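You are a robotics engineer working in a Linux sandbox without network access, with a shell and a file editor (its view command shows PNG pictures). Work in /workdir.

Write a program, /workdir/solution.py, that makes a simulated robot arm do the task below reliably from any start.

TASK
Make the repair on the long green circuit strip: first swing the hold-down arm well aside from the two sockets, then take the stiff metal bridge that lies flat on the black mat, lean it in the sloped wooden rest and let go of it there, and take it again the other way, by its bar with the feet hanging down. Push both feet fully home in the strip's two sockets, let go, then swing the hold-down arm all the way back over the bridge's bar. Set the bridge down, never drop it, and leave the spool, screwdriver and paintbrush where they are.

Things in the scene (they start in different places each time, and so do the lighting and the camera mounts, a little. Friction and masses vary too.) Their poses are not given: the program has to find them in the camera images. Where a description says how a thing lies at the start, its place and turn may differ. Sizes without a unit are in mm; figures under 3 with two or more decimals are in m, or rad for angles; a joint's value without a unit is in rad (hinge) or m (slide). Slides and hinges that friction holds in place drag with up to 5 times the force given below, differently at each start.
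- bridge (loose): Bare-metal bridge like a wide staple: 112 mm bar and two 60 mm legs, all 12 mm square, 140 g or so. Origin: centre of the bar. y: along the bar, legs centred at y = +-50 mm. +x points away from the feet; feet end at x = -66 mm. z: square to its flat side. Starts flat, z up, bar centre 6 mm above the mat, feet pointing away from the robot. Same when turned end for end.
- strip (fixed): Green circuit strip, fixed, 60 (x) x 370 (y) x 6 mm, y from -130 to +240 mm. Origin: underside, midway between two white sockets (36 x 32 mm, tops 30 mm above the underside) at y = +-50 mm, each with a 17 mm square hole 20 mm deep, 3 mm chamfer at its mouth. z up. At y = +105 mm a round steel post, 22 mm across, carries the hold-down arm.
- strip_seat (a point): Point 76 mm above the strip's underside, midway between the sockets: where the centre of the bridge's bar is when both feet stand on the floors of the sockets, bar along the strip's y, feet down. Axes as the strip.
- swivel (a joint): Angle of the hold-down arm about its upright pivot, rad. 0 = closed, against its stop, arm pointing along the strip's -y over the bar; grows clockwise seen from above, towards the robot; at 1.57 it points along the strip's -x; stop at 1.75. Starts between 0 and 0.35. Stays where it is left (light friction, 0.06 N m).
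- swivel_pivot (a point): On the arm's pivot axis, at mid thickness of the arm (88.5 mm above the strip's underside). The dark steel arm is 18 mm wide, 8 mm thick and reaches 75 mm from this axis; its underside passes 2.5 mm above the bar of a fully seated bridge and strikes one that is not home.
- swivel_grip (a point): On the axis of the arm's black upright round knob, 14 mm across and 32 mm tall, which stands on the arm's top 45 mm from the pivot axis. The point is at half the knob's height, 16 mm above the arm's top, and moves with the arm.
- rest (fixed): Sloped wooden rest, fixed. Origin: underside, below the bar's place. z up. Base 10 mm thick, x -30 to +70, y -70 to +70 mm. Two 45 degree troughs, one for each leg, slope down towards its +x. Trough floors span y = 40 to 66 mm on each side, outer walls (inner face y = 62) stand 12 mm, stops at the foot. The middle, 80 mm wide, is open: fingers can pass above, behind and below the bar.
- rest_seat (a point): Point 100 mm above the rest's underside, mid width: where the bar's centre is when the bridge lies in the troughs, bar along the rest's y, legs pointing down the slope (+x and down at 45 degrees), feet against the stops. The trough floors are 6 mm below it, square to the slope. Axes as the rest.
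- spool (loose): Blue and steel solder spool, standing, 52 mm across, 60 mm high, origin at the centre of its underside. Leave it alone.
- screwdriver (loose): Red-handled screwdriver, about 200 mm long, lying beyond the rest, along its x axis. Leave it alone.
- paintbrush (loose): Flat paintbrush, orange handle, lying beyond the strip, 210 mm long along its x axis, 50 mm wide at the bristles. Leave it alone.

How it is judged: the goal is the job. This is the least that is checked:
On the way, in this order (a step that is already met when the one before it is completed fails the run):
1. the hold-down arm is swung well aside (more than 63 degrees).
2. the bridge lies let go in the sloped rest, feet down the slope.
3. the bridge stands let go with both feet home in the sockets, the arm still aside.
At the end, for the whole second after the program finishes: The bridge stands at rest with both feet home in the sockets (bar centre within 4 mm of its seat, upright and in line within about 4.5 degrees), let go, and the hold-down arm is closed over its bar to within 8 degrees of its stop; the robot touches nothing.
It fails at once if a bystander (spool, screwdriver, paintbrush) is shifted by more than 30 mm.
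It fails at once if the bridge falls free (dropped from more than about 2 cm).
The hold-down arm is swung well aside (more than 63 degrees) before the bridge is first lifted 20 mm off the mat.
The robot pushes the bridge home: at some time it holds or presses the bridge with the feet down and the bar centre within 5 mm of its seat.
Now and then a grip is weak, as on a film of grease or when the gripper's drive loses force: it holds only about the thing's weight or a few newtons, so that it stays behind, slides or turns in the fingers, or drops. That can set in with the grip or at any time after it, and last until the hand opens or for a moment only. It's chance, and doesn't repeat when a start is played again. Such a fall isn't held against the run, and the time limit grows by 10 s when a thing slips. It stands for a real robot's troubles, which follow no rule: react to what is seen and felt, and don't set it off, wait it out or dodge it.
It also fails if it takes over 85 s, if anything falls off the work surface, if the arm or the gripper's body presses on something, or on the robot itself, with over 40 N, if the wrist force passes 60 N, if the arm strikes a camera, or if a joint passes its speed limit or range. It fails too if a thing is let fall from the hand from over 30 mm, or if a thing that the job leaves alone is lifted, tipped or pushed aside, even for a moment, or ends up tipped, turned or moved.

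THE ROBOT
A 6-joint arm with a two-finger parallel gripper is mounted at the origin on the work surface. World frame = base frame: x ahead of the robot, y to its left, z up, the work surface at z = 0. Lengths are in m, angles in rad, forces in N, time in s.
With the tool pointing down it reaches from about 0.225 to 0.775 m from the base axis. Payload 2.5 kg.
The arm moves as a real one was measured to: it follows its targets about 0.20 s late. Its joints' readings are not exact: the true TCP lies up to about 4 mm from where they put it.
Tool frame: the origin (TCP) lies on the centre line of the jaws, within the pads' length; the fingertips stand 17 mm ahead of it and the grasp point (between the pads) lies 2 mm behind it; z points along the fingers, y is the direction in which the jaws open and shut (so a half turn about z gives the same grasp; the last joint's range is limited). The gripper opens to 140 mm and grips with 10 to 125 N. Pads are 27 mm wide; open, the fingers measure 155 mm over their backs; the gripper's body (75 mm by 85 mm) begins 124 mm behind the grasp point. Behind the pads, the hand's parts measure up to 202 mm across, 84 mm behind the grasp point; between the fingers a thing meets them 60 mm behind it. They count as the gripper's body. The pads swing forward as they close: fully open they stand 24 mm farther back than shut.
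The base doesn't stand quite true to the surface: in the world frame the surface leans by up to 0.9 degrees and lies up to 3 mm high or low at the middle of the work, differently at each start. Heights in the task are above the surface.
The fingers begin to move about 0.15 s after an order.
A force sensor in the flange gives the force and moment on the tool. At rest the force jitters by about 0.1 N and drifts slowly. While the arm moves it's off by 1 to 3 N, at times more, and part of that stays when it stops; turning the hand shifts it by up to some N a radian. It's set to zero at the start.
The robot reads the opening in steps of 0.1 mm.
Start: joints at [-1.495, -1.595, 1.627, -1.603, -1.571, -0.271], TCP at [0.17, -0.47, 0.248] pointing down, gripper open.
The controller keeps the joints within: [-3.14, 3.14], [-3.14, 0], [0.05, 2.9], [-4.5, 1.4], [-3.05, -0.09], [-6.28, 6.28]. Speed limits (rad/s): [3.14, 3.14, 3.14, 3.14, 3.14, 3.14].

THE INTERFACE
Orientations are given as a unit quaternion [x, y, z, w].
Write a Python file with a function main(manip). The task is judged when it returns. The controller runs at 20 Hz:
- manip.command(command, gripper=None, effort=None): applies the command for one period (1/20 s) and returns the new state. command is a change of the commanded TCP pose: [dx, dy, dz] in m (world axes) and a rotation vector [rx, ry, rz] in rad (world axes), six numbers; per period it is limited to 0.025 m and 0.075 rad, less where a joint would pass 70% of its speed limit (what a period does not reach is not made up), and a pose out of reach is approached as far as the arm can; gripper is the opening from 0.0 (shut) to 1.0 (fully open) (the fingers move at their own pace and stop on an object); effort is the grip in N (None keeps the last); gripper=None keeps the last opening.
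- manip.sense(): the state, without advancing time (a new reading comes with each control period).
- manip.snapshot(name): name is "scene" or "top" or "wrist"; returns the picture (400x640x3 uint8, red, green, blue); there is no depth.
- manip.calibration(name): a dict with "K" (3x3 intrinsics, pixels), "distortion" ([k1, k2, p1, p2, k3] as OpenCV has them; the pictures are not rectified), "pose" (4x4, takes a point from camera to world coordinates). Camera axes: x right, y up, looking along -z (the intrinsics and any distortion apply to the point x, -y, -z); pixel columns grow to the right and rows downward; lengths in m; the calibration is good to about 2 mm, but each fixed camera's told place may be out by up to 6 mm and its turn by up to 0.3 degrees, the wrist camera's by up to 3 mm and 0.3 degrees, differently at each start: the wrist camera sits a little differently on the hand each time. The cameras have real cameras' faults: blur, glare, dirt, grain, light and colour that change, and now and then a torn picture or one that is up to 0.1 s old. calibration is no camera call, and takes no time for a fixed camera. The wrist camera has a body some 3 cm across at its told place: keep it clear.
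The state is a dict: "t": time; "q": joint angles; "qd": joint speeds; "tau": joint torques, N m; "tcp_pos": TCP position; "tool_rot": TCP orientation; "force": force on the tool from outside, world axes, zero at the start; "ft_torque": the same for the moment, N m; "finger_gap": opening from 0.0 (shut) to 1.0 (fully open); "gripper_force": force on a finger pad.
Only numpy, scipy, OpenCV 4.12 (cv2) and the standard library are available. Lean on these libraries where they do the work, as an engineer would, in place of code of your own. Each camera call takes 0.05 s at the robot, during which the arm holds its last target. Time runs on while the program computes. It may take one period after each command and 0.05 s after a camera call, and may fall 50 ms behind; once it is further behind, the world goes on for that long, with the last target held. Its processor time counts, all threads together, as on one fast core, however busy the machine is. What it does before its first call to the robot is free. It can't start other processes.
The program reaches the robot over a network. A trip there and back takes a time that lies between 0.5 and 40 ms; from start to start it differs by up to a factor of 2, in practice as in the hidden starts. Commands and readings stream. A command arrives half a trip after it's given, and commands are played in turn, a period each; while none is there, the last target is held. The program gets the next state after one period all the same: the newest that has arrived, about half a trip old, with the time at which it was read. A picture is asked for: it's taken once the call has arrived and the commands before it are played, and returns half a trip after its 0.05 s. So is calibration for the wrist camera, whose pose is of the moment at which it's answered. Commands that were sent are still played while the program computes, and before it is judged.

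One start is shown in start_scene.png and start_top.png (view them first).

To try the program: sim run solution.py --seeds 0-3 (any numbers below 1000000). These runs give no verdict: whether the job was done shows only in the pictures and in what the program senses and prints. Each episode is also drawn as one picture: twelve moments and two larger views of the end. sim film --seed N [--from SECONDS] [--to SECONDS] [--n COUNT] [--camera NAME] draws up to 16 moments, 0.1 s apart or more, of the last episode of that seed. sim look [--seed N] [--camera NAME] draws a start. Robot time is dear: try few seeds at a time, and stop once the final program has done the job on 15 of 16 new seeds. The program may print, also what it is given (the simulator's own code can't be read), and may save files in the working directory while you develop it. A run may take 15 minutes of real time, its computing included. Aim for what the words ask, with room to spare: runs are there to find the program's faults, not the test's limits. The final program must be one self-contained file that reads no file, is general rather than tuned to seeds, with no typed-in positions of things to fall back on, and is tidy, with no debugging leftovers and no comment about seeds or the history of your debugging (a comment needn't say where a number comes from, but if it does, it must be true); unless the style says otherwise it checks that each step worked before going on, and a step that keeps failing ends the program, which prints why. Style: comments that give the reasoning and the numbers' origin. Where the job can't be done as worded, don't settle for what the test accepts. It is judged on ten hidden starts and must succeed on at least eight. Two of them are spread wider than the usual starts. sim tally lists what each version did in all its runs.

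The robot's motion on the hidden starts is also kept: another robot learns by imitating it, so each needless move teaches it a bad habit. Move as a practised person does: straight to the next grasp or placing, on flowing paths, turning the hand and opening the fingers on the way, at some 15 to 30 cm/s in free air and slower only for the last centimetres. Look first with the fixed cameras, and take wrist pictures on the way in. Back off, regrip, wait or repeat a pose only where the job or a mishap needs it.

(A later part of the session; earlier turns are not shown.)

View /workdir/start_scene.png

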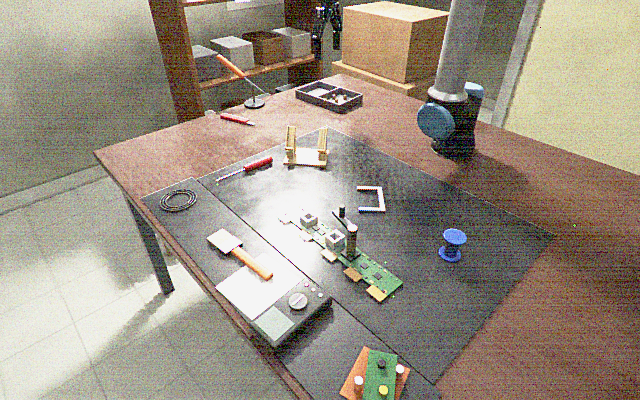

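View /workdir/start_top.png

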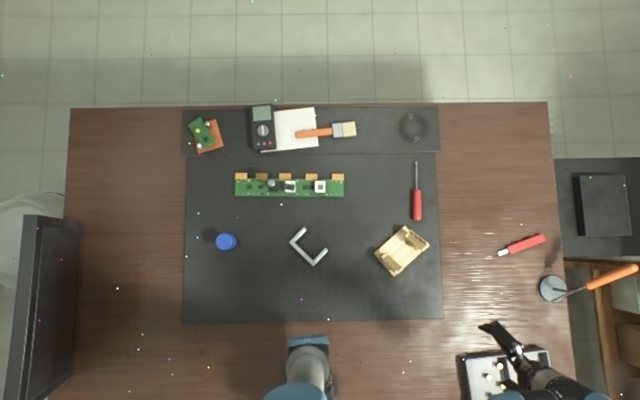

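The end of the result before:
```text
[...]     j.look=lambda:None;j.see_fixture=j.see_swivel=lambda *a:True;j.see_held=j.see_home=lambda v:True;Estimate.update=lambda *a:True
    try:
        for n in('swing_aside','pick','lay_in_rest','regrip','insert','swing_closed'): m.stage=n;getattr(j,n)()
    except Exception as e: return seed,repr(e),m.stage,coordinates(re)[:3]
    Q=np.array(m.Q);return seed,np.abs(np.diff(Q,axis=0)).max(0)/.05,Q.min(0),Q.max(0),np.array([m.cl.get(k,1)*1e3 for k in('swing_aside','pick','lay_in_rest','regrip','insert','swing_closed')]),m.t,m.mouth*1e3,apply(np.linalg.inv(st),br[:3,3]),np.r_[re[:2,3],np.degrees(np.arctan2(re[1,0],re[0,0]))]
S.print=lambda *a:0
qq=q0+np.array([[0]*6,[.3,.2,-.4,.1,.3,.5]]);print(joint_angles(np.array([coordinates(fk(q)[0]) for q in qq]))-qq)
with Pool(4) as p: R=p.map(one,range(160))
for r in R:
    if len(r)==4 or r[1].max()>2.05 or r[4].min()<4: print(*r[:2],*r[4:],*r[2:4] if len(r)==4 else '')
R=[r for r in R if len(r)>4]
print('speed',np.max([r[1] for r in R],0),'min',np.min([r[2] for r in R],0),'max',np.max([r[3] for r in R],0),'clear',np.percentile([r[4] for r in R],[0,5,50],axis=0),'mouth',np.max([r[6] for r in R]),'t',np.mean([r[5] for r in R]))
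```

```bash
cd /workdir && python3 an.py data/r_2154419.pkl f | awk '$1>8' | cut -c1-200; python3 an.py data/r_2154548.pkl s 18.6 20.6 | cut -c1-200
```

```bash
cd /workdir && sim film --seed 10 --from 13 --to 21 --n 16 --camera wrist
```

```text
data/r_2154419.pkl [('survey', 0.0167), ('swing_aside', 0.475), ('pick', 6.1333), ('lay_in_rest', 8.9917), ('mend_bridge', 10.5917), ('pick', 13.0833), ('lay_in_rest', 15.2917), ('regrip', 18.3083), (
11.42 BRIDGE best_fit   pos [ 449.8   15.0   11.5] d [ 0.0  0.0  0.0  0.0  0.0  0.0] sd [ 4.0  4.0  1.0] su 0.00 v [-0.7  0.3  9.6]
12.93 BRIDGE best_fit   pos [ 401.8 -201.9   17.4] d [ 3.0 -0.7 11.4  8.3  7.6 50.3] sd [ 0.1  0.2  0.8] su 0.70 v [-14.1 -14.5   2.6]
12.93 BRIDGE best_fit   pos [ 817.0  493.8    6.0] d [ 0.0  0.0  0.0  0.0  0.0  0.0] sd [ 5.0  5.0  3.0] su 0.00 v [-14.1 -14.5   2.6]
12.93 BRIDGE best_fit   pos [ 781.0  355.8    6.0] d [ 0.0  0.0  0.0  0.0  0.0  0.0] sd [ 5.0  5.0  3.0] su 0.00 v [-14.1 -14.5   2.6]
12.93 BRIDGE best_fit   pos [ 450.2   11.9   10.7] d [ 0.4 -3.2 -0.8 -0.2  0.2 -0.7] sd [ 1.0  2.0  2.6] su 0.07 v [-14.1 -14.5   2.6]
12.93 BRIDGE best_fit   pos [ 392.7 -253.6  104.6] d [-12.9  -7.1   3.8   5.5   0.7   0.5] sd [ 0.4  0.2  1.4] su 0.33 v [-14.1 -14.5   2.6]
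12.93 BRIDGE best_fit   pos [681.0 -22.7  76.2] d [ 0.0  0.0  0.0  0.0  0.0  0.0] sd [ 5.0  5.0  3.0] su 0.00 v [-14.1 -14.5   2.6]
12.97 BRIDGE best_fit   pos [ 404.3 -206.4   36.3] d [   5.5   -5.2   15.3   23.6 -186.6   83.1] sd [ 0.4  0.4  1.9] su 0.57 v [-14.1 -14.5   2.6]
12.97 BRIDGE best_fit   pos [ 401.9 -203.0   21.2] d [   3.1   -1.8    0.2 -204.9 -215.4   57.4] sd [ 0.2  0.3  1.5] su 0.74 v [-14.1 -14.5   2.6]
12.97 BRIDGE best_fit   pos [ 400.8 -199.7   10.9] d [   2.0    1.5  -10.1 -191.5   -2.3   11.4] sd [ 0.2  0.3  1.2] su 0.65 v [-14.1 -14.5   2.6]
12.97 BRIDGE best_fit   pos [ 401.9 -202.2   19.0] d [   3.1   -1.0   -2.0  323.0 -232.2   45.3] sd [ 0.1  0.2  1.3] su 0.70 v [-14.1 -14.5   2.6]
13.03 BRIDGE best_fit   pos [ 401.9 -202.1   18.4] d [ 3.1 -0.9 -2.6 19.5 60.2 56.7] sd [ 0.1  0.2  1.4] su 0.71 v [-14.1 -14.5   2.6]
13.03 BRIDGE best_fit   pos [ 402.8 -201.3   16.8] d [   4.0   -0.1   -4.2 -125.9  121.4   50.2] sd [ 0.3  0.2  1.3] su 0.61 v [-14.1 -14.5   2.6]
13.03 BRIDGE best_fit   pos [ 401.8 -202.0   18.2] d [  3.0  -0.8  -2.8 641.7  54.9  38.0] sd [ 0.2  0.2  1.1] su 0.69 v [-14.1 -14.5   2.6]
13.03 BRIDGE best_fit   pos [ 401.8 -202.2   18.7] d [  3.1  -1.0  -2.3 311.9 376.1  48.6] sd [ 0.1  0.2  1.4] su 0.70 v [-14.1 -14.5   2.6]
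13.03 BRIDGE best_fit   pos [ 402.9 -201.4   17.6] d [  4.1  -0.1  -3.4 161.2 415.6 104.1] sd [ 0.4  0.2  1.3] su 0.65 v [-14.1 -14.5   2.6]
13.08 BRIDGE best_fit   pos [ 817.0  493.8   21.0] d [ 0.0  0.0  0.0  0.0  0.0  0.0] sd [  7.0   7.0  12.0] su 0.00 v [-14.1 -14.5   2.6]
13.08 BRIDGE best_fit   pos [ 817.0  493.8   21.0] d [ 0.0  0.0  0.0  0.0  0.0  0.0] sd [  7.0   7.0  12.0] su 0.00 v [-14.1 -14.5   2.6]
13.08 BRIDGE best_fit   pos [ 817.0  493.8   21.0] d [ 0.0  0.0  0.0  0.0  0.0  0.0] sd [  7.0   7.0  12.0] su 0.00 v [-14.1 -14.5   2.6]
13.08 BRIDGE best_fit   pos [ 817.0  493.8   21.0] d [ 0.0  0.0  0.0  0.0  0.0  0.0] sd [  7.0   7.0  12.0] su 0.00 v [-14.1 -14.5   2.6]
13.08 BRIDGE best_fit   pos [ 817.0  493.8   21.0] d [ 0.0  0.0  0.0  0.0  0.0  0.0] sd [  7.0   7.0  12.0] su 0.00 v [-14.1 -14.5   2.6]
13.08 BRIDGE best_fit   pos [ 817.0  493.8   21.0] d [ 0.0  0.0  0.0  0.0  0.0  0.0] sd [  7.0   7.0  12.0] su 0.00 v [-14.1 -14.5   2.6]
13.08 BRIDGE best_fit   pos [ 817.0  493.8   21.0] d [ 0.0  0.0  0.0  0.0  0.0  0.0] sd [  7.0   7.0  12.0] su 0.00 v [-14.1 -14.5   2.6]
13.08 BRIDGE best_fit   pos [ 817.0  493.8   21.0] d [ 0.0  0.0  0.0  0.0  0.0  0.0] sd [  7.0   7.0  12.0] su 0.00 v [-14.1 -14.5   2.6]
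13.08 BRIDGE best_fit   pos [ 817.0  493.8   21.0] d [ 0.0  0.0  0.0  0.0  0.0  0.0] sd [  7.0   7.0  12.0] su 0.00 v [-14.1 -14.5   2.6]
13.08 BRIDGE best_fit   pos [ 781.0  355.8   21.0] d [ 0.0  0.0  0.0  0.0  0.0  0.0] sd [  7.0   7.0  12.0] su 0.00 v [-14.1 -14.5   2.6]
13.08 BRIDGE best_fit   pos [ 781.0  355.8   21.0] d [ 0.0  0.0  0.0  0.0  0.0  0.0] sd [  7.0   7.0  12.0] su 0.00 v [-14.1 -14.5   2.6]
13.08 BRIDGE best_fit   pos [ 781.0  355.8   21.0] d [ 0.0  0.0  0.0  0.0  0.0  0.0] sd [  7.0   7.0  12.0] su 0.00 v [-14.1 -14.5   2.6]
13.08 BRIDGE best_fit   pos [ 781.0  355.8   21.0] d [ 0.0  0.0  0.0  0.0  0.0  0.0] sd [  7.0   7.0  12.0] su 0.00 v [-14.1 -14.5   2.6]
13.08 BRIDGE best_fit   pos [ 781.0  355.8   21.0] d [ 0.0  0.0  0.0  0.0  0.0  0.0] sd [  7.0   7.0  12.0] su 0.00 v [-14.1 -14.5   2.6]
13.08 BRIDGE best_fit   pos [ 781.0  355.8   21.0] d [ 0.0  0.0  0.0  0.0  0.0  0.0] sd [  7.0   7.0  12.0] su 0.00 v [-14.1 -14.5   2.6]
13.08 BRIDGE best_fit   pos [ 781.0  355.8   21.0] d [ 0.0  0.0  0.0  0.0  0.0  0.0] sd [  7.0   7.0  12.0] su 0.00 v [-14.1 -14.5   2.6]
13.08 BRIDGE best_fit   pos [ 781.0  355.8   21.0] d [ 0.0  0.0  0.0  0.0  0.0  0.0] sd [  7.0   7.0  12.0] su 0.00 v [-14.1 -14.5   2.6]
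13.08 BRIDGE best_fit   pos [ 781.0  355.8   21.0] d [ 0.0  0.0  0.0  0.0  0.0  0.0] sd [  7.0   7.0  12.0] su 0.00 v [-14.1 -14.5   2.6]
13.08 BRIDGE best_fit   pos [ 450.5   10.4    6.4] d [  0.8  -4.6  -5.1 102.1  25.4 -82.2] sd [ 1.3  4.7  8.0] su 0.06 v [-14.1 -14.5   2.6]
13.08 BRIDGE best_fit   pos [ 393.2 -258.1   94.8] d [ -12.4  -11.5   -6.0  475.8 -173.3  -35.9] sd [ 0.3  0.2  1.5] su 0.39 v [-14.1 -14.5   2.6]
13.08 BRIDGE best_fit   pos [681.0 -22.7  76.2] d [ 0.0  0.0  0.0  0.0  0.0  0.0] sd [  7.0   7.0  12.0] su 0.00 v [-14.1 -14.5   2.6]
13.96 BRIDGE update     pos [ 400.9 -201.6   21.3] d [-0.9  0.3  3.8 -1.3 -4.0 10.0] sd [ 0.2  0.2  1.1] su 0.64 v [  44.8  -59.8 -248.6]
14.29 BRIDGE update     pos [ 401.9 -202.1   19.1] d [ 0.5 -0.3  0.2  0.3  0.3 -1.3] sd [ 0.2  0.2  0.7] su 0.66 v [   2.3   -5.5 -122.8]
15.68 REST   update     pos [ 402.7 -249.6    4.9] d [-2.6 -2.9  4.0 12.5 11.0  1.4] sd [ 0.1  0.1  0.3] su 0.63 v [ 0.2 -0.3 64.8]
15.72 BRIDGE update     pos [-15.5  -0.2  15.5] d [ 0.6 -0.2  0.9 -0.3 23.1 -1.8] sd [ 0.2  0.1  0.6] su 0.54 v [ 0.0  0.0  0.0]
17.11 REST   update     pos [ 403.1 -249.3    6.4] d [ 0.3  0.3  2.4  2.4  3.5 -1.4] sd [ 0.3  0.3  0.9] su 0.65 v [  -4.9    1.5 -145.3]
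17.16 BRIDGE update     pos [-17.5   0.1  13.7] d [-1.9  0.2 -1.8  1.0  6.6  0.1] sd [ 0.6  0.2  2.0] su 0.26 v [ 0.0  0.0  0.0]
19.99 REST   update     pos [ 402.4 -249.1    4.1] d [-0.4  0.5 -1.4 -3.7 -4.6  0.9] sd [ 0.2  0.4  0.4] su 0.65 v [ -64.8 -117.3 -105.5]
20.04 BRIDGE update     pos [ 404.6 -247.5  106.1] d [  0.8   2.5   1.9 -54.6  23.6   5.8] sd [ 0.9  0.8  0.8] su 0.36 v [ -64.8 -117.3 -105.5]
21.82 BRIDGE best_fit   pos [ 397.2 -252.6  104.6] d [ -7.0  -4.6  -0.5   0.2   0.3 -66.1] sd [ 0.9  1.0  0.9] su 0.44 v [ -6.2 -14.6  15.9]
23.44 BRIDGE best_fit   pos [ 453.3 -201.1    9.3] d [ 1.3 -0.1  3.3 -1.0 -5.7 55.3] sd [ 0.1  0.2  1.0] su 0.65 v [  1.4  21.0   2.9]
23.44 BRIDGE best_fit   pos [444.3 -84.4   7.6] d [-3.7 -3.4  1.6 -1.0 -0.2 72.9] sd [ 0.5  0.8  2.3] su 0.24 v [  1.4  21.0   2.9]
23.44 BRIDGE best_fit   pos [ 431.1 -133.3    7.3] d [-3.9 -3.3  1.3 -2.7 -1.7 65.0] sd [ 0.4  0.7  2.2] su 0.42 v [  1.4  21.0   2.9]
23.49 BRIDGE best_fit   pos [ 401.4 -239.5  107.9] d [-2.9  8.6  2.8  9.1 -5.9 -2.9] sd [ 0.2  0.2  0.8] su 0.31 v [  1.4  21.0   2.9]
23.49 BRIDGE best_fit   pos [ 401.4 -239.4  107.8] d [-2.1 10.5  3.6  8.6 -6.2  0.3] sd [ 0.2  0.2  0.8] su 0.31 v [  1.4  21.0   2.9]
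23.49 BRIDGE best_fit   pos [681.0 -22.7  76.2] d [ 0.0  0.0  0.0  0.0  0.0  0.0] sd [ 5.0  5.0  3.0] su 0.00 v [  1.4  21.0   2.9]
23.49 BRIDGE best_fit   pos [ 452.5 -202.0   18.1] d [  0.5  -1.0  -2.9 490.8 144.3  49.4] sd [ 0.1  0.2  1.5] su 0.66 v [  1.4  21.0   2.9]
23.54 BRIDGE best_fit   pos [ 452.5 -201.9   17.6] d [   0.5   -0.9   -3.4  287.5 -235.6   65.1] sd [ 0.1  0.2  1.5] su 0.67 v [  1.4  21.0   2.9]
23.54 BRIDGE best_fit   pos [ 452.5 -202.0   17.7] d [   0.6   -1.0   -3.3   80.0 -616.9   77.2] sd [ 0.1  0.2  1.5] su 0.67 v [  1.4  21.0   2.9]
23.54 BRIDGE best_fit   pos [ 452.5 -201.9   17.5] d [  0.5  -0.9  -3.5 115.3 350.3  34.6] sd [ 0.1  0.2  1.5] su 0.66 v [  1.4  21.0   2.9]
23.60 BRIDGE best_fit   pos [ 452.5 -201.9   17.3] d [  0.5  -0.9  -3.7 -92.6 -30.0  50.0] sd [ 0.1  0.2  1.5] su 0.66 v [  1.4  21.0   2.9]
23.60 BRIDGE best_fit   pos [ 452.9 -202.5   19.3] d [   0.9   -1.5   -1.7 -311.7 -378.3   74.1] sd [ 0.1  0.3  1.7] su 0.69 v [  1.4  21.0   2.9]
23.60 BRIDGE best_fit   pos [ 453.0 -201.5   13.4] d [   1.1   -0.5   -7.6 -222.2  586.3   39.9] sd [ 0.3  0.6  3.6] su 0.80 v [  1.4  21.0   2.9]
23.60 BRIDGE best_fit   pos [ 451.6 -204.6   26.0] d [  -0.3   -3.6    5.0 -470.2  234.3   50.6] sd [ 1.0  2.3  8.1] su 0.74 v [  1.4  21.0   2.9]
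23.66 BRIDGE best_fit   pos [ 453.0 -201.0   20.3] d [   1.0   -0.0   -0.7  -34.6 -300.6  -10.1] sd [ 1.2  2.7  7.5] su 0.59 v [  1.4  21.0   2.9]
23.66 BRIDGE best_fit   pos [443.1 -87.9  33.4] d [  -4.9   -6.9   12.4 -229.6 -178.7   63.3] sd [ 0.5  1.9  6.0] su 0.28 v [  1.4  21.0   2.9]
23.66 BRIDGE best_fit   pos [443.7 -86.8  28.9] d [  -4.3   -5.8    7.9 -130.8   68.8   71.8] sd [ 0.7  1.2  3.2] su 0.25 v [  1.4  21.0   2.9]
23.66 BRIDGE best_fit   pos [444.4 -86.8  28.5] d [ -3.6  -5.8   7.5 -14.9 227.7  48.5] sd [ 0.6  1.4  3.8] su 0.29 v [  1.4  21.0   2.9]
23.72 BRIDGE best_fit   pos [442.3 -86.0  17.7] d [  -5.7   -5.0   -3.3 -120.7 -317.4   91.3] sd [ 0.9  0.9  3.3] su 0.27 v [  1.4  21.0   2.9]
23.72 BRIDGE best_fit   pos [443.6 -86.8  28.7] d [  -4.4   -5.8    7.7  251.4 -128.9   73.6] sd [ 0.6  1.1  2.9] su 0.30 v [  1.4  21.0   2.9]
23.72 BRIDGE best_fit   pos [446.8 -87.7  21.4] d [ -1.2  -6.7   0.4 205.1  83.1  38.6] sd [ 0.8  1.7  3.6] su 0.23 v [  1.4  21.0   2.9]
23.77 BRIDGE best_fit   pos [443.0 -87.8  32.5] d [  -5.1   -6.8   11.5  506.3 -565.5   -3.8] sd [ 0.5  1.8  5.8] su 0.33 v [  1.4  21.0   2.9]
23.77 BRIDGE best_fit   pos [443.6 -86.8  28.4] d [  -4.4   -5.8    7.4  634.8 -330.8   69.2] sd [ 0.6  1.0  2.9] su 0.30 v [  1.4  21.0   2.9]
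23.77 BRIDGE best_fit   pos [444.8 -86.9  26.9] d [  -3.3   -5.9    5.9  703.3 -171.7  143.3] sd [ 0.6  1.4  3.5] su 0.29 v [  1.4  21.0   2.9]
23.82 BRIDGE best_fit   pos [ 433.0 -132.2    6.5] d [ -2.0  -2.1 -14.5 -64.2 312.5  32.9] sd [ 0.4  1.2  4.6] su 0.47 v [  1.4  21.0   2.9]
23.82 BRIDGE best_fit   pos [ 432.3 -132.9    9.8] d [ -2.7  -2.9 -11.2 349.3  79.8  93.5] sd [ 0.4  1.3  4.0] su 0.48 v [  1.4  21.0   2.9]
23.87 BRIDGE best_fit   pos [ 429.9 -136.8   16.6] d [ -5.1  -6.7  -4.4 468.5 194.2  37.4] sd [ 0.3  0.6  2.2] su 0.48 v [  1.4  21.0   2.9]
23.87 BRIDGE best_fit   pos [ 429.8 -138.4   22.7] d [  -5.2   -8.4    1.7 -458.8  192.0   37.9] sd [ 0.4  1.1  4.1] su 0.49 v [  1.4  21.0   2.9]
23.87 BRIDGE best_fit   pos [ 429.5 -138.1   22.2] d [ -5.5  -8.0   1.2 -66.0 -28.4  50.5] sd [ 0.3  0.7  2.6] su 0.43 v [  1.4  21.0   2.9]
23.93 BRIDGE best_fit   pos [ 428.3 -140.4   29.0] d [  -6.7  -10.4    8.0  239.5 -153.6   61.0] sd [ 0.3  0.6  2.4] su 0.48 v [  1.4  21.0   2.9]
23.93 BRIDGE best_fit   pos [ 434.2 -130.9    2.4] d [  -0.8   -0.9  -18.6 -135.1  -64.3  108.9] sd [ 0.4  1.1  3.0] su 0.51 v [  1.4  21.0   2.9]
23.93 BRIDGE best_fit   pos [ 430.1 -138.2   30.1] d [  -4.9   -8.2    9.1  225.5 -348.6   12.6] sd [ 0.4  1.0  3.0] su 0.42 v [  1.4  21.0   2.9]
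23.99 BRIDGE best_fit   pos [ 428.6 -134.7   20.4] d [  -6.4   -4.7   -0.6  563.9 -449.6  -14.5] sd [ 0.4  1.9  5.6] su 0.39 v [  1.4  21.0   2.9]
23.99 BRIDGE best_fit   pos [ 397.7 -250.0  119.3] d [ -6.5  -2.0  14.2 -24.3  44.1  -6.2] sd [ 0.2  0.2  0.7] su 0.33 v [  1.4  21.0   2.9]
24.04 BRIDGE best_fit   pos [ 381.5 -261.3   88.7] d [ -22.0  -11.4  -15.4  326.6 -157.9  -60.1] sd [ 0.3  0.2  1.8] su 0.36 v [  1.4  21.0   2.9]
24.04 BRIDGE best_fit   pos [681.0 -22.7  76.2] d [ 0.0  0.0  0.0  0.0  0.0  0.0] sd [  7.0   7.0  12.0] su 0.00 v [  1.4  21.0   2.9]
25.32 BRIDGE update     pos [ 452.8 -204.1   17.7] d [ -0.3  -2.5   4.3 -34.9   1.3  -3.8] sd [ 0.2  0.1  1.2] su 0.74 v [  19.4  114.1 -101.2]
data/r_2154548.pkl [('survey', 0.0167), ('swing_aside', 0.5917), ('pick', 6.6), ('lay_in_rest', 9.7583), ('mend_bridge', 11.2583), ('pick', 14.3167), ('lay_in_rest', 16.7667), ('mend_bridge', 19.7333)
18.62 [ 441.7 -304.0  234.1] v  93 F [ 3.2  2.1 -0.2] M [  52.7 -126.6    5.5] gap 11.3/0 gf 19.6
18.67 [ 441.9 -307.2  228.9] v 123 F [ 3.7  2.3 -0.4] M [  63.5 -123.9    3.5] gap 11.3/0 gf 19.6
18.72 [ 441.8 -310.2  221.6] v 156 F [ 4.0  2.6 -0.7] M [  74.4 -128.2    4.2] gap 11.3/0 gf 19.6
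18.85 [ 439.8 -315.9  197.2] v 189 F [ 4.2  2.5 -2.4] M [  99.8 -143.5    2.8] gap 11.3/0 gf 19.6
18.90 [ 438.8 -317.2  190.3] v 141 F [ 3.9  1.9 -0.7] M [  96.1 -133.2    2.9] gap 11.3/0 gf 19.6
18.95 [ 438.1 -318.3  184.2] v 126 F [ 3.4  2.2 -0.4] M [  89.9 -126.8    3.8] gap 11.3/0 gf 19.6
19.00 [ 437.3 -319.2  177.5] v 136 F [ 3.7  2.0 -1.2] M [  93.2 -127.4    3.8] gap 11.3/0 gf 19.6
19.05 [ 436.4 -320.1  170.6] v 141 F [ 4.2  2.4 -1.8] M [  95.6 -128.9    5.2] gap 11.3/0 gf 19.6
19.10 [ 435.7 -320.8  163.9] v 135 F [ 3.4  2.5 -1.6] M [  96.1 -130.4    4.8] gap 11.3/0 gf 19.6
19.23 [ 434.7 -322.0  149.4] v 109 F [ 4.1  2.0 -1.8] M [  99.9 -137.7    6.1] gap 11.3/0 gf 19.6
19.28 [ 434.6 -322.3  146.1] v  67 F [ 3.8  2.3 -1.4] M [  96.5 -133.1    4.2] gap 11.3/0 gf 19.6
19.33 [ 434.7 -322.5  143.4] v  53 F [ 4.0  2.4 -1.3] M [  93.5 -131.3    5.6] gap 11.3/0 gf 19.6
19.38 [ 434.7 -322.7  140.8] v  52 F [ 3.7  2.4 -1.5] M [  94.6 -131.0    6.2] gap 11.3/0 gf 19.6
19.43 [ 434.6 -323.0  138.3] v  51 F [ 4.1  2.5 -1.7] M [  94.9 -132.0    5.7] gap 11.3/0 gf 19.6
19.48 [ 434.4 -323.3  135.8] v  50 F [ 3.6  2.0 -1.1] M [  95.0 -131.7    5.9] gap 11.3/0 gf 19.6
19.53 [ 434.1 -323.6  133.4] v  50 F [ 4.0  2.0 -1.1] M [  96.1 -130.8    5.7] gap 11.3/0 gf 19.6
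19.58 [ 433.8 -323.9  131.0] v  49 F [ 3.8  2.0 -1.3] M [  93.9 -132.6    5.0] gap 11.3/0 gf 19.6
19.63 [ 433.4 -324.2  128.6] v  48 F [ 4.2  2.0 -1.5] M [  95.6 -133.1    6.5] gap 11.3/0 gf 19.6
19.68 [ 433.0 -324.5  126.3] v  46 F [ 4.1  1.7 -1.4] M [  94.2 -132.2    5.5] gap 11.3/0 gf 19.6
19.73 [ 432.6 -324.9  124.3] v  43 F [ 6.4  3.0  3.1] M [ 68.3 -81.9   6.4] gap 11.3/0 gf 20.1
19.78 [ 432.4 -325.4  122.5] v  37 F [ 8.5  2.9  3.7] M [  63.6 -130.5   30.1] gap 10.9/0 gf 19.5
19.83 [ 432.1 -325.6  121.0] v  31 F [ 8.1  3.0  3.3] M [  71.0 -126.2   22.0] gap 10.9/0 gf 19.4
19.88 [ 432.0 -325.5  120.8] v   5 F [ 7.2  3.2  1.0] M [ 106.7 -159.2    9.3] gap 10.9/0 gf 19.4
19.93 [ 432.2 -325.1  121.8] v  20 F [ 3.8  1.7 -1.8] M [  97.4 -133.2    4.4] gap 10.9/0 gf 19.4
19.98 [ 432.5 -324.9  123.3] v  31 F [ 3.7  1.9 -2.1] M [  96.1 -133.9    5.9] gap 10.9/0 gf 19.4
20.03 [ 433.2 -324.4  125.4] v  45 F [ 3.6  1.7 -2.7] M [  96.5 -133.7    5.9] gap 10.9/0 gf 19.4
20.08 [ 434.2 -323.7  128.2] v  61 F [ 2.9  1.6 -2.9] M [  95.1 -131.8    5.5] gap 10.9/0 gf 19.4
20.13 [ 435.5 -322.8  131.6] v  76 F [ 4.3  2.0 -2.8] M [  96.1 -133.1    5.3] gap 10.9/0 gf 19.4
20.18 [ 436.9 -321.8  135.5] v  85 F [ 3.6  1.5 -1.5] M [  95.2 -130.8    5.9] gap 10.9/0 gf 19.4
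20.23 [ 438.5 -320.7  139.4] v  87 F [ 4.2  2.3 -1.4] M [  94.9 -130.3    4.6] gap 10.9/0 gf 19.4
20.28 [ 439.9 -319.7  143.2] v  83 F [ 3.4  2.3 -1.0] M [  93.5 -131.5    6.6] gap 10.9/0 gf 19.4
20.33 [ 441.2 -318.8  146.7] v  76 F [ 3.7  1.9 -1.8] M [  94.7 -129.3    5.4] gap 10.9/0 gf 19.4
20.38 [ 442.3 -318.0  149.8] v  68 F [ 3.9  1.3 -1.1] M [  95.4 -129.8    4.9] gap 10.9/0 gf 19.4
20.43 [ 443.3 -317.2  152.4] v  58 F [ 4.1  1.8 -1.8] M [  94.9 -129.7    5.0] gap 10.9/0 gf 19.4
20.48 [ 444.1 -316.6  154.6] v  49 F [ 3.7  2.3 -1.5] M [  93.1 -130.5    4.8] gap 10.9/0 gf 19.4
20.53 [ 444.8 -316.1  156.4] v  40 F [ 3.8  2.2 -1.6] M [  93.7 -128.8    4.4] gap 10.9/0 gf 19.4
20.58 [ 445.3 -315.7  157.8] v  30 F [ 4.0  1.9 -1.9] M [  93.8 -130.7    4.9] gap 10.9/0 gf 19.4
```

```text
picture: /workdir/pics/part_1_10.png
```

View /workdir/pics/part_1_10.png

```bash
cd /workdir && python3 an.py data/r_2154419.pkl s 14.3 19.6 | cut -c1-200; python3 an.py data/r_2154548.pkl f | grep -v best_fit | cut -c1-200
```

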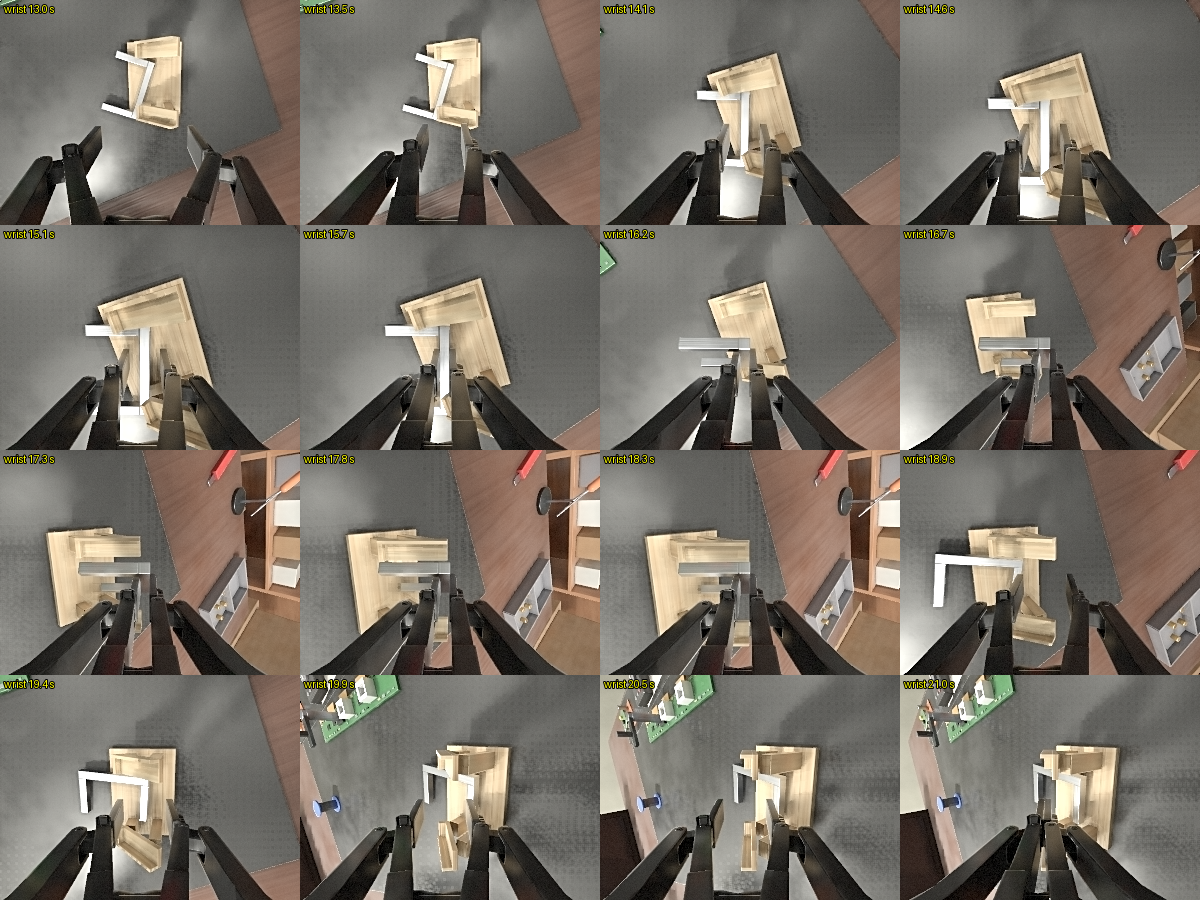

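```text
data/r_2154419.pkl [('survey', 0.0167), ('swing_aside', 0.475), ('pick', 6.1333), ('lay_in_rest', 8.9917), ('mend_bridge', 10.5917), ('pick', 13.0833), ('lay_in_rest', 15.2917), ('regrip', 18.3083), (
14.34 [ 413.4 -212.7   57.5] v 110 F [ 0.4 -0.9 -0.0] M [-1.2  0.6  4.8] gap 36.1/36 gf 0.0
14.39 [ 413.4 -212.7   54.2] v  67 F [-0.7 -1.2  0.0] M [ 0.8 -0.0  4.3] gap 36.1/36 gf 0.0
14.44 [ 413.5 -212.7   51.4] v  55 F [-0.3 -1.1  0.3] M [-1.9 -1.0  3.7] gap 36.1/36 gf 0.0
14.49 [ 413.6 -212.7   48.8] v  53 F [-0.2 -1.4  0.1] M [ 0.2  0.1  5.5] gap 36.1/36 gf 0.0
14.54 [ 413.6 -212.7   46.2] v  51 F [-0.5 -1.4  0.3] M [ 1.3  0.9  4.2] gap 36.1/36 gf 0.0
14.59 [ 413.6 -212.7   43.8] v  48 F [ 0.2 -1.3 -0.1] M [-1.1  0.7  4.2] gap 36.1/36 gf 0.0
14.64 [ 413.6 -212.7   41.7] v  43 F [ 0.0 -0.8 -0.2] M [-0.8  0.8  5.2] gap 36.1/36 gf 0.0
14.69 [ 413.7 -212.7   39.8] v  38 F [-0.2 -0.7  0.1] M [-0.7  2.0  2.0] gap 36.1/36 gf 0.0
14.74 [ 413.7 -212.7   38.1] v  34 F [-0.4 -0.9  0.2] M [-0.3  0.1  3.6] gap 36.1/36 gf 0.0
14.79 [ 413.7 -212.7   36.7] v  28 F [-0.7 -0.8 -0.5] M [ 0.2 -0.4  3.8] gap 36.1/36 gf 0.0
14.84 [ 413.7 -212.7   35.6] v  22 F [ 0.1 -0.9 -0.2] M [-0.4  0.0  4.6] gap 36.1/36 gf 0.0
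14.89 [ 413.7 -212.7   34.8] v  16 F [ 0.2 -1.3 -0.0] M [ 0.5 -0.8  5.3] gap 36.1/36 gf 0.0
14.94 [ 413.7 -212.7   34.2] v  12 F [-0.3 -1.1  0.2] M [-0.0 -0.2  4.9] gap 36.1/36 gf 0.0
14.99 [ 413.8 -212.8   33.9] v   7 F [-0.1 -1.1  0.1] M [ 1.6 -0.7  4.8] gap 36.1/36 gf 0.0
15.04 [ 413.8 -212.8   33.6] v   5 F [-0.0 -1.3 -0.0] M [-0.5 -1.1  3.4] gap 36.1/0 gf 0.0
15.09 [ 413.8 -212.8   33.5] v   3 F [ 0.2 -1.1  0.4] M [-0.4  1.1  3.8] gap 36.1/0 gf 0.0
15.14 [ 413.8 -212.8   33.4] v   2 F [ 0.0 -1.3  0.1] M [-1.6 -1.2  3.7] gap 36.1/0 gf 0.0
15.19 [ 413.8 -212.8   33.3] v   1 F [-0.1 -1.1 -0.1] M [-1.7 -0.1  5.1] gap 31.9/0 gf 0.0
15.24 [ 413.8 -212.8   33.3] v   1 F [-0.2 -1.2  0.2] M [ 0.1 -0.8  3.6] gap 20.0/0 gf 0.0
15.29 [ 413.9 -212.9   33.4] v   3 F [ 0.9 -2.7  1.6] M [-44.8 -19.6   5.8] gap 10.6/0 gf 21.6
15.34 [ 413.9 -212.9   33.4] v   0 F [-0.0 -1.2  2.4] M [ 1.6  1.3  4.2] gap 10.6/0 gf 21.9
15.39 [ 413.9 -212.9   33.4] v   0 F [ 0.3 -1.1  2.0] M [-3.0 -2.0  2.8] gap 10.6/0 gf 21.9
15.44 [ 413.9 -212.9   33.4] v   1 F [ 0.2 -1.1 -0.1] M [-9.7 -7.3  3.4] gap 10.6/0 gf 21.7
15.49 [ 413.7 -212.7   33.5] v   5 F [-0.1 -1.0 -1.9] M [-3.2  2.2  4.7] gap 10.6/0 gf 21.6
15.54 [ 413.6 -212.6   34.2] v  14 F [ 0.0 -1.4 -2.3] M [-2.9  1.4  4.2] gap 10.6/0 gf 21.6
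15.59 [ 413.6 -212.6   36.0] v  35 F [-0.2 -1.3 -2.5] M [-4.1  0.1  3.9] gap 10.6/0 gf 21.6
15.72 [ 413.8 -212.8   47.5] v  86 F [-0.7 -1.4 -0.8] M [-3.6 -2.0  4.2] gap 10.6/0 gf 21.6
15.78 [ 413.8 -212.8   51.8] v  88 F [-0.2 -1.5 -2.6] M [-5.1 -2.8  5.6] gap 10.6/0 gf 21.6
15.82 [ 413.8 -212.3   56.7] v  98 F [  4.7   5.0 -14.3] M [ 193.0 -134.2  -11.2] gap 10.6/0 gf 20.5
15.88 [ 413.4 -211.2   63.3] v 133 F [  2.7   8.3 -13.0] M [324.7 -86.5 -10.0] gap 10.6/0 gf 20.2
15.93 [ 413.5 -211.3   72.5] v 184 F [ 4.6  2.5 -7.9] M [ 124.8 -158.6  -20.5] gap 10.6/0 gf 20.4
15.97 [ 414.1 -212.6   84.1] v 234 F [ 1.8  0.5 -4.6] M [  56.8 -119.9   -8.9] gap 10.6/0 gf 20.0
16.02 [ 414.3 -213.6   96.6] v 251 F [ 3.2 -0.5 -3.9] M [  26.3 -100.2   -6.7] gap 10.6/0 gf 20.0
16.07 [ 414.4 -214.7  109.8] v 264 F [ 2.2 -1.8 -2.8] M [ 12.4 -91.4  -4.4] gap 10.6/0 gf 20.1
16.12 [ 414.6 -215.7  123.2] v 269 F [ 2.1 -1.9 -3.1] M [  5.9 -93.6  -2.0] gap 10.6/0 gf 20.4
16.18 [ 414.9 -216.8  136.4] v 265 F [ 0.2 -3.6 -1.0] M [-25.8 -22.7   2.9] gap 10.6/0 gf 20.3
16.23 [ 415.1 -217.5  148.6] v 244 F [ 0.3 -3.3  0.1] M [-10.2 -20.5   5.2] gap 10.6/0 gf 20.3
16.27 [ 415.7 -218.1  159.5] v 218 F [ 0.1 -2.1 -0.1] M [  3.2 -25.4   5.1] gap 10.6/0 gf 20.2
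16.32 [ 416.4 -218.5  169.0] v 190 F [-0.3 -1.9 -0.3] M [ 18.0 -27.4   5.3] gap 10.6/0 gf 20.2
16.38 [ 417.2 -218.9  177.0] v 161 F [-0.5 -1.8 -0.2] M [ 30.2 -36.4   6.1] gap 10.6/0 gf 20.3
16.43 [ 418.1 -219.3  183.6] v 134 F [ 0.1 -1.3 -0.4] M [ 42.4 -42.2   3.6] gap 10.6/0 gf 20.3
16.48 [ 419.2 -219.8  189.1] v 113 F [-0.1 -1.4 -0.4] M [ 55.4 -48.0   5.1] gap 10.6/0 gf 20.3
16.52 [ 420.3 -220.4  193.6] v  94 F [-0.1 -2.0 -0.0] M [ 68.6 -54.3   5.1] gap 10.6/0 gf 20.3
16.57 [ 421.5 -221.2  197.2] v  77 F [ 0.3 -1.8 -0.3] M [ 78.6 -58.4   5.3] gap 10.6/0 gf 20.3
16.62 [ 422.8 -222.1  199.9] v  62 F [-0.3 -1.5  0.6] M [ 92.9 -63.1   5.4] gap 10.6/0 gf 20.3
16.68 [ 424.0 -223.1  201.2] v  42 F [-0.3 -1.0  1.8] M [104.9 -64.8   3.0] gap 10.6/0 gf 20.3
16.73 [ 425.3 -224.5  201.1] v  38 F [ 0.0 -1.2  1.4] M [115.5 -66.2   3.4] gap 10.6/0 gf 20.3
16.77 [ 426.5 -226.1  198.8] v  60 F [-0.3 -1.0  1.5] M [129.8 -69.0   4.0] gap 10.6/0 gf 20.3
16.82 [ 427.4 -227.9  194.5] v  95 F [-0.2 -0.5  1.5] M [143.3 -72.3   5.8] gap 10.6/0 gf 20.3
16.88 [ 428.1 -229.7  188.5] v 126 F [ 0.4 -1.1  0.7] M [152.3 -75.0   3.7] gap 10.6/0 gf 20.3
16.93 [ 428.4 -231.5  181.6] v 143 F [ 0.5 -1.7  0.6] M [161.5 -75.7   5.8] gap 10.6/0 gf 20.3
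16.98 [ 428.3 -233.2  174.5] v 146 F [ 0.1 -2.7 -0.1] M [165.6 -76.9   4.1] gap 10.6/0 gf 20.3
17.02 [ 428.0 -234.9  167.7] v 140 F [-0.1 -1.5  0.0] M [168.3 -76.0   3.5] gap 10.6/0 gf 20.3
17.16 [ 426.7 -238.3  153.1] v 113 F [-0.8 -2.0  0.3] M [174.7 -76.1   2.3] gap 10.6/0 gf 20.3
17.21 [ 426.4 -239.1  149.8] v  68 F [-0.2 -1.3  0.6] M [168.1 -71.9   1.9] gap 10.6/0 gf 20.3
17.26 [ 426.2 -239.8  147.1] v  57 F [-0.3 -2.2  0.7] M [164.7 -72.6   3.8] gap 10.6/0 gf 20.3
17.31 [ 425.9 -240.4  144.5] v  54 F [-0.7 -2.3  0.2] M [165.9 -74.1   3.9] gap 10.6/0 gf 20.3
17.36 [ 425.6 -241.0  142.0] v  52 F [-0.3 -2.3  1.1] M [165.3 -72.9   2.3] gap 10.6/0 gf 20.3
17.41 [ 425.4 -241.7  139.6] v  49 F [ 0.3 -2.5  1.4] M [166.5 -73.1   2.3] gap 10.6/0 gf 20.3
17.46 [ 425.2 -242.3  137.5] v  45 F [ 0.4 -2.5  0.5] M [166.1 -72.1   3.4] gap 10.6/0 gf 20.3
17.51 [ 424.9 -242.9  135.4] v  43 F [ 0.3 -1.9  0.3] M [163.7 -73.8   3.0] gap 10.6/0 gf 20.3
17.56 [ 424.7 -243.5  133.5] v  41 F [ 0.3 -2.0  0.3] M [165.0 -73.1   4.6] gap 10.6/0 gf 20.3
17.61 [ 424.5 -244.1  131.6] v  41 F [-0.4 -2.6  0.2] M [162.8 -71.4   3.8] gap 10.6/0 gf 20.3
17.66 [ 424.3 -244.7  129.6] v  41 F [-0.6 -2.4  0.7] M [165.4 -72.5   2.9] gap 10.6/0 gf 20.3
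17.71 [ 424.0 -245.3  127.8] v  39 F [-0.4 -2.6  0.6] M [165.3 -73.0   5.1] gap 10.6/0 gf 20.3
17.76 [ 423.8 -245.9  126.1] v  36 F [-0.3 -2.7  0.7] M [164.2 -73.5   4.9] gap 10.6/0 gf 20.3
17.81 [ 423.6 -246.4  124.5] v  34 F [ 0.2 -2.4  0.7] M [165.5 -71.6   2.1] gap 10.6/0 gf 20.3
17.86 [ 423.4 -246.9  123.1] v  30 F [ 0.1 -2.0  0.4] M [165.4 -73.0   1.3] gap 10.6/0 gf 20.3
17.91 [ 423.2 -247.3  121.9] v  26 F [ 0.3 -3.0  0.4] M [165.8 -74.5   3.2] gap 10.6/0 gf 20.3
17.96 [ 423.0 -247.6  120.9] v  22 F [ 0.0 -2.7  0.9] M [166.6 -73.2   4.4] gap 10.6/0 gf 20.3
18.01 [ 422.9 -247.9  120.0] v  18 F [ 0.0 -2.5  0.8] M [163.3 -72.4   4.9] gap 10.6/0 gf 20.3
18.06 [ 422.8 -248.3  119.4] v  15 F [ 0.4 -2.3  2.0] M [136.9 -65.3   9.2] gap 10.6/0 gf 20.4
18.11 [ 422.8 -248.6  118.9] v  11 F [ 0.3 -2.3  3.4] M [106.0 -57.7  16.1] gap 10.6/0 gf 20.4
18.16 [ 422.7 -248.9  118.5] v  10 F [ 0.9 -2.4  4.8] M [ 78.4 -50.2  23.0] gap 10.6/0 gf 20.5
18.21 [ 422.7 -249.2  118.2] v   9 F [ 1.7 -2.5  6.3] M [ 52.4 -42.6  29.1] gap 10.6/0 gf 20.5
18.26 [ 422.7 -249.4  117.9] v   8 F [ 1.5 -2.3  7.5] M [ 26.8 -35.5  35.4] gap 10.6/50 gf 20.6
18.31 [ 422.7 -249.7  117.6] v   7 F [ 1.7 -2.2  8.2] M [  9.7 -31.6  39.6] gap 10.6/50 gf 20.6
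18.36 [ 422.7 -249.7  117.7] v   1 F [ 1.4 -2.3  7.3] M [ 40.3 -27.7  26.4] gap 10.6/50 gf 20.5
18.41 [ 422.7 -249.5  117.7] v   4 F [-0.0 -2.2  2.4] M [125.8 -52.8   4.0] gap 14.6/50 gf 0.0
18.46 [ 422.6 -249.3  117.7] v   4 F [-0.2 -2.3  2.0] M [133.2 -56.7   3.1] gap 26.7/50 gf 0.0
18.51 [ 422.6 -249.2  117.7] v   2 F [ 0.3 -2.5  1.8] M [140.0 -56.6   3.4] gap 39.2/50 gf 0.3
18.56 [ 422.4 -249.0  117.5] v   5 F [ 0.6 -1.6  0.8] M [169.1 -87.8  13.6] gap 49.2/50 gf 0.5
18.61 [ 422.1 -249.0  117.2] v   9 F [ 0.3 -1.5  1.3] M [137.8 -61.6   5.1] gap 49.9/50 gf 0.0
18.66 [ 421.6 -248.9  116.8] v  15 F [ 0.3 -1.8  1.2] M [132.4 -58.3   5.4] gap 50.1/50 gf 0.0
18.71 [ 420.8 -249.0  116.2] v  19 F [ 0.5 -1.5  1.4] M [125.6 -55.6   5.4] gap 50.1/50 gf 0.0
18.76 [ 420.0 -249.1  115.5] v  22 F [ 0.4 -1.2  0.8] M [114.3 -51.0   4.4] gap 50.1/50 gf 0.0
18.81 [ 419.1 -249.2  114.8] v  22 F [ 0.4 -1.7  0.9] M [105.6 -47.3   6.7] gap 50.1/50 gf 0.0
18.86 [ 418.3 -249.3  114.1] v  22 F [ 0.8 -1.2  0.4] M [ 94.6 -42.9   4.0] gap 50.1/50 gf 0.0
18.91 [ 417.5 -249.3  113.5] v  20 F [ 0.2 -2.0  1.4] M [ 84.8 -41.0   6.6] gap 50.1/50 gf 0.0
18.96 [ 416.8 -249.3  112.8] v  19 F [ 0.8 -2.2  1.4] M [ 76.2 -33.7   6.1] gap 50.1/50 gf 0.0
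19.01 [ 416.2 -249.2  112.2] v  18 F [ 0.7 -2.3  1.1] M [ 65.3 -29.7   6.8] gap 50.1/50 gf 0.0
19.06 [ 415.5 -249.1  111.6] v  18 F [ 0.2 -1.2  1.6] M [ 55.9 -26.0   7.6] gap 50.1/50 gf 0.0
19.11 [ 414.9 -249.0  111.0] v  17 F [-0.3 -2.1  0.5] M [ 45.0 -21.9   8.7] gap 50.1/50 gf 0.0
19.16 [ 414.3 -248.9  110.4] v  17 F [-0.3 -1.5  0.4] M [ 37.7 -18.2   7.4] gap 50.1/50 gf 0.0
19.21 [ 413.7 -248.8  109.9] v  16 F [ 0.1 -2.3  0.5] M [ 24.8 -15.4   8.1] gap 50.1/50 gf 0.0
19.26 [ 413.1 -248.7  109.3] v  16 F [ 0.9 -2.2  1.4] M [ 13.2 -10.2   7.2] gap 50.1/50 gf 0.0
19.31 [ 412.5 -248.5  108.8] v  16 F [ 0.2 -2.2  0.7] M [ 2.2 -3.7  7.5] gap 50.1/50 gf 0.0
19.36 [ 411.9 -248.4  108.2] v  17 F [ 0.7 -1.6 -0.1] M [-5.4 -1.4  7.8] gap 50.1/50 gf 0.0
19.41 [ 411.3 -248.2  107.7] v  16 F [ 0.3 -1.9  0.8] M [-16.0   1.2   7.2] gap 50.1/50 gf 0.0
19.46 [ 410.7 -248.1  107.3] v  15 F [ 1.4 -1.8  1.3] M [-27.1   4.6   7.8] gap 50.1/50 gf 0.0
19.51 [ 410.1 -248.0  106.8] v  15 F [ 0.3 -1.8  0.3] M [-37.9   9.1   7.3] gap 50.1/50 gf 0.0
19.56 [ 409.5 -247.8  106.4] v  15 F [ 0.8 -1.7  0.1] M [-47.8  14.9   6.9] gap 50.1/50 gf 0.0
data/r_2154548.pkl [('survey', 0.0167), ('swing_aside', 0.5917), ('pick', 6.6), ('lay_in_rest', 9.7583), ('mend_bridge', 11.2583), ('pick', 14.3167), ('lay_in_rest', 16.7667), ('mend_bridge', 19.7333)
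 0.26 STRIP  find       pos [622.1 157.0  -0.6] d [  4.5  -0.4  -0.6  -2.4   1.3 -10.9] sd [ 0.4  0.4  1.7] su 0.65 v [ 0.0  0.0  0.0]
 0.26 STRIP  find       pos [626.4 154.2  -0.9] d [  8.8  -3.2  -0.9  -2.3  -0.7 -13.5] sd [ 0.9  0.8  1.3] su 0.76 v [ 0.0  0.0  0.0]
 0.33 REST   find       pos [844.4 331.7  -0.2] d [-5.5 -2.4 -0.2  0.2 -0.4 47.8] sd [ 1.2  1.3  2.0] su 0.26 v [ 0.0  0.0  0.0]
 0.33 REST   find       pos [849.8 342.2  -0.4] d [-0.1  8.1 -0.4  0.1 -0.2 43.7] sd [ 1.2  1.2  1.9] su 0.19 v [ 0.0  0.0  0.0]
 0.33 REST   find       pos [ 860.6  382.3    0.5] d [  6.5   8.4   0.5  -0.2   0.7 -68.5] sd [ 1.1  1.4  2.0] su 0.21 v [ 0.0  0.0  0.0]
 0.38 REST   find       pos [858.0 396.7  -0.9] d [ 3.9 22.8 -0.9  0.5 -0.8 36.8] sd [ 1.1  0.9  2.0] su 0.27 v [ 0.0  0.0  0.0]
 0.38 REST   find       pos [ 427.9 -346.0    0.0] d [-2.9  4.7  0.0  0.2 -0.3 -0.2] sd [ 0.5  0.8  2.0] su 0.40 v [ 0.0  0.0  0.0]
 0.38 REST   find       pos [ 431.8 -350.8    0.5] d [ 1.0 -0.1  0.5 -3.2 -1.3 18.5] sd [ 1.7  2.4  1.6] su 0.62 v [ 0.0  0.0  0.0]
 0.38 REST   find       pos [ 460.4 -322.7    0.1] d [-2.8  4.6  0.1  0.3  0.1  2.4] sd [ 0.6  0.8  2.0] su 0.35 v [ 0.0  0.0  0.0]
 0.43 REST   find       pos [ 464.0 -328.0   -0.1] d [ 0.9 -0.7 -0.1 -1.1  1.1 13.7] sd [ 1.9  2.5  1.7] su 0.46 v [ 0.0  0.0  0.0]
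 0.52 BRIDGE find       pos [434.2 -33.3   5.7] d [  2.2   2.7  -0.3   0.0   0.1 -22.4] sd [ 0.4  0.4  1.9] su 0.72 v [ 0.0  0.0  0.0]
 0.52 BRIDGE find       pos [439.7 -35.6   6.3] d [  7.7   0.4   0.3  -1.1  -1.0 -25.4] sd [ 1.7  1.6  1.6] su 0.84 v [ 0.0  0.0  0.0]
 0.59 HAND   calibrate_ pos [-2.0  1.1 -0.7] d [-2.0  1.1 -0.7 -2.3  0.4  2.9] sd [ 0.1  0.1  0.4] su 0.62 v [ 0.0  0.0  0.0]
 3.77 STRIP  update     pos [626.4 154.2  -3.2] d [ 4.3 -2.8 -2.6 -7.8  4.7  4.2] sd [ 0.2  0.2  1.0] su 0.61 v [132.3 233.6 -42.6]
 4.15 STRIP  update     pos [628.5 155.6  -4.3] d [ 2.3  1.7 -1.2  2.2 -0.7 -2.9] sd [ 0.1  0.1  0.5] su 0.68 v [  47.4   93.2 -109.6]
 8.38 BRIDGE update     pos [439.9 -34.0   6.1] d [ 5.7 -0.7  0.4 -0.3  8.8 -0.9] sd [ 0.1  0.1  0.5] su 0.67 v [ -30.0 -243.0  -97.9]
 8.76 BRIDGE update     pos [439.6 -32.8   4.4] d [-0.3  1.3 -1.6 -7.1 -1.1 -4.1] sd [ 0.1  0.1  0.6] su 0.79 v [ 11.4 -69.2 -94.9]
15.39 BRIDGE update     pos [ 482.2 -272.2    5.1] d [ -0.7   2.9   0.5  -9.5  24.4 -25.6] sd [ 0.3  1.3  2.2] su 0.50 v [ -25.1  -57.5 -176.5]
15.82 BRIDGE update     pos [ 483.1 -270.6    1.0] d [  1.2   2.2  -5.2  -5.7  16.7 -27.4] sd [ 0.3  1.2  1.7] su 0.60 v [ -17.6   33.2 -124.9]
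18.80 REST   update     pos [ 430.5 -345.2    0.5] d [ 2.5  0.9  0.5 -6.7 13.1 -4.2] sd [ 0.2  0.2  0.5] su 0.52 v [  27.8   99.2 -208.8]
18.85 BRIDGE update     pos [15.3 -0.1 14.1] d [-0.7 -0.1 -0.6 -0.0  0.9 -1.4] sd [ 0.3  0.1  2.4] su 0.45 v [ 0.0  0.0  0.0]
19.18 REST   update     pos [ 430.3 -345.7    0.4] d [-0.2 -0.8 -0.4 -3.2  4.4  4.5] sd [ 0.2  0.2  0.5] su 0.54 v [  -5.5   -5.9 -128.1]
19.23 BRIDGE update     pos [15.8 -0.2 14.0] d [ 0.4 -0.1 -0.1 -0.1  6.3 -0.5] sd [ 0.4  0.1  2.4] su 0.39 v [ 0.0  0.0  0.0]
20.74 REST   update     pos [ 430.3 -345.9    0.1] d [ 0.0 -0.2 -0.1 -3.1  0.2  1.5] sd [ 0.3  0.2  0.5] su 0.59 v [  4.0   3.0  11.0]
20.79 BRIDGE update     pos [ 13.8   0.1   9.3] d [ 0.0  0.0  0.1 -0.4  2.1 -0.2] sd [ 0.2  0.1  0.6] su 0.70 v [ 0.0  0.0  0.0]
21.32 REST   update     pos [ 430.7 -345.9    0.3] d [ 0.4  0.1  0.3 -4.3  1.3  3.2] sd [ 0.3  0.2  0.4] su 0.55 v [   9.8 -142.6 -113.6]
21.38 BRIDGE update     pos [ 14.3   0.5   8.9] d [ 0.4  0.4 -0.4  1.2 22.1  1.5] sd [ 0.1  0.1  0.5] su 0.73 v [ 0.0  0.0  0.0]
24.45 REST   update     pos [ 431.1 -344.0   -1.3] d [  0.7   1.8  -1.4   4.0 -10.2  -2.6] sd [ 0.2  0.3  0.5] su 0.67 v [-105.5  -73.6  -89.6]
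24.50 BRIDGE update     pos [ 430.9 -342.3   98.2] d [ -0.9   0.9  -0.6 -30.3  47.6   1.3] sd [ 0.5  0.6  0.8] su 0.65 v [-105.5  -73.6  -89.6]
30.68 BRIDGE update     pos [ 624.4  151.2   68.0] d [ 1.2 -2.6 -3.2 -0.3  0.7 -2.3] sd [ 0.2  0.8  2.3] su 0.52 v [ -16.2 -111.3 -169.6]
31.10 BRIDGE update     pos [ 622.6  147.8   60.9] d [-1.8 -4.0 -9.5 -1.8  0.3  4.1] sd [ 0.2  1.0  1.9] su 0.51 v [  -1.6  -30.6 -123.5]
32.13 STRIP  update     pos [628.2 155.9  -3.9] d [ 0.1  0.2  0.2 -3.5 -3.2 -0.8] sd [ 0.2  0.1  0.8] su 0.66 v [ 0.1  0.1  0.3]
32.18 BRIDGE update     pos [ 1.9  0.2  3.2] d [ 1.9  0.2  5.0  0.0  7.8 -2.6] sd [ 1.3  0.1  1.8] su 0.51 v [ 0.0  0.0  0.0]
32.27 STRIP  update     pos [628.2 155.9  -4.0] d [ 0.0  0.0 -0.1 -1.9 -1.5 -0.2] sd [ 0.1  0.1  0.6] su 0.65 v [-0.0  0.0  0.1]
32.32 BRIDGE update     pos [ 1.4  0.3  4.1] d [-0.4  0.2  1.1  0.1 -3.8 -2.0] sd [ 1.5  0.1  2.0] su 0.54 v [ 0.0  0.0  0.0]
34.94 BRIDGE see_home   pos [ 627.8  156.6   66.0] d [-0.5 -0.2 -6.0  0.9  7.8  5.5] sd [ 0.3  1.4  2.2] su 0.52 v [ 0.2 -0.0 -1.8]
40.62 STRIP  update     pos [628.6 155.5  -3.7] d [ 0.3 -0.4  0.3  2.5 -1.7 -0.5] sd [ 0.1  0.1  0.5] su 0.68 v [-0.3  0.0 22.1]
40.76 BRIDGE see_home   pos [ 627.7  156.7   70.6] d [-0.6  0.2 -1.5  0.8 -1.5  3.7] sd [ 0.3  0.8  4.5] su 0.69 v [-0.1 -0.1  7.0]
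```

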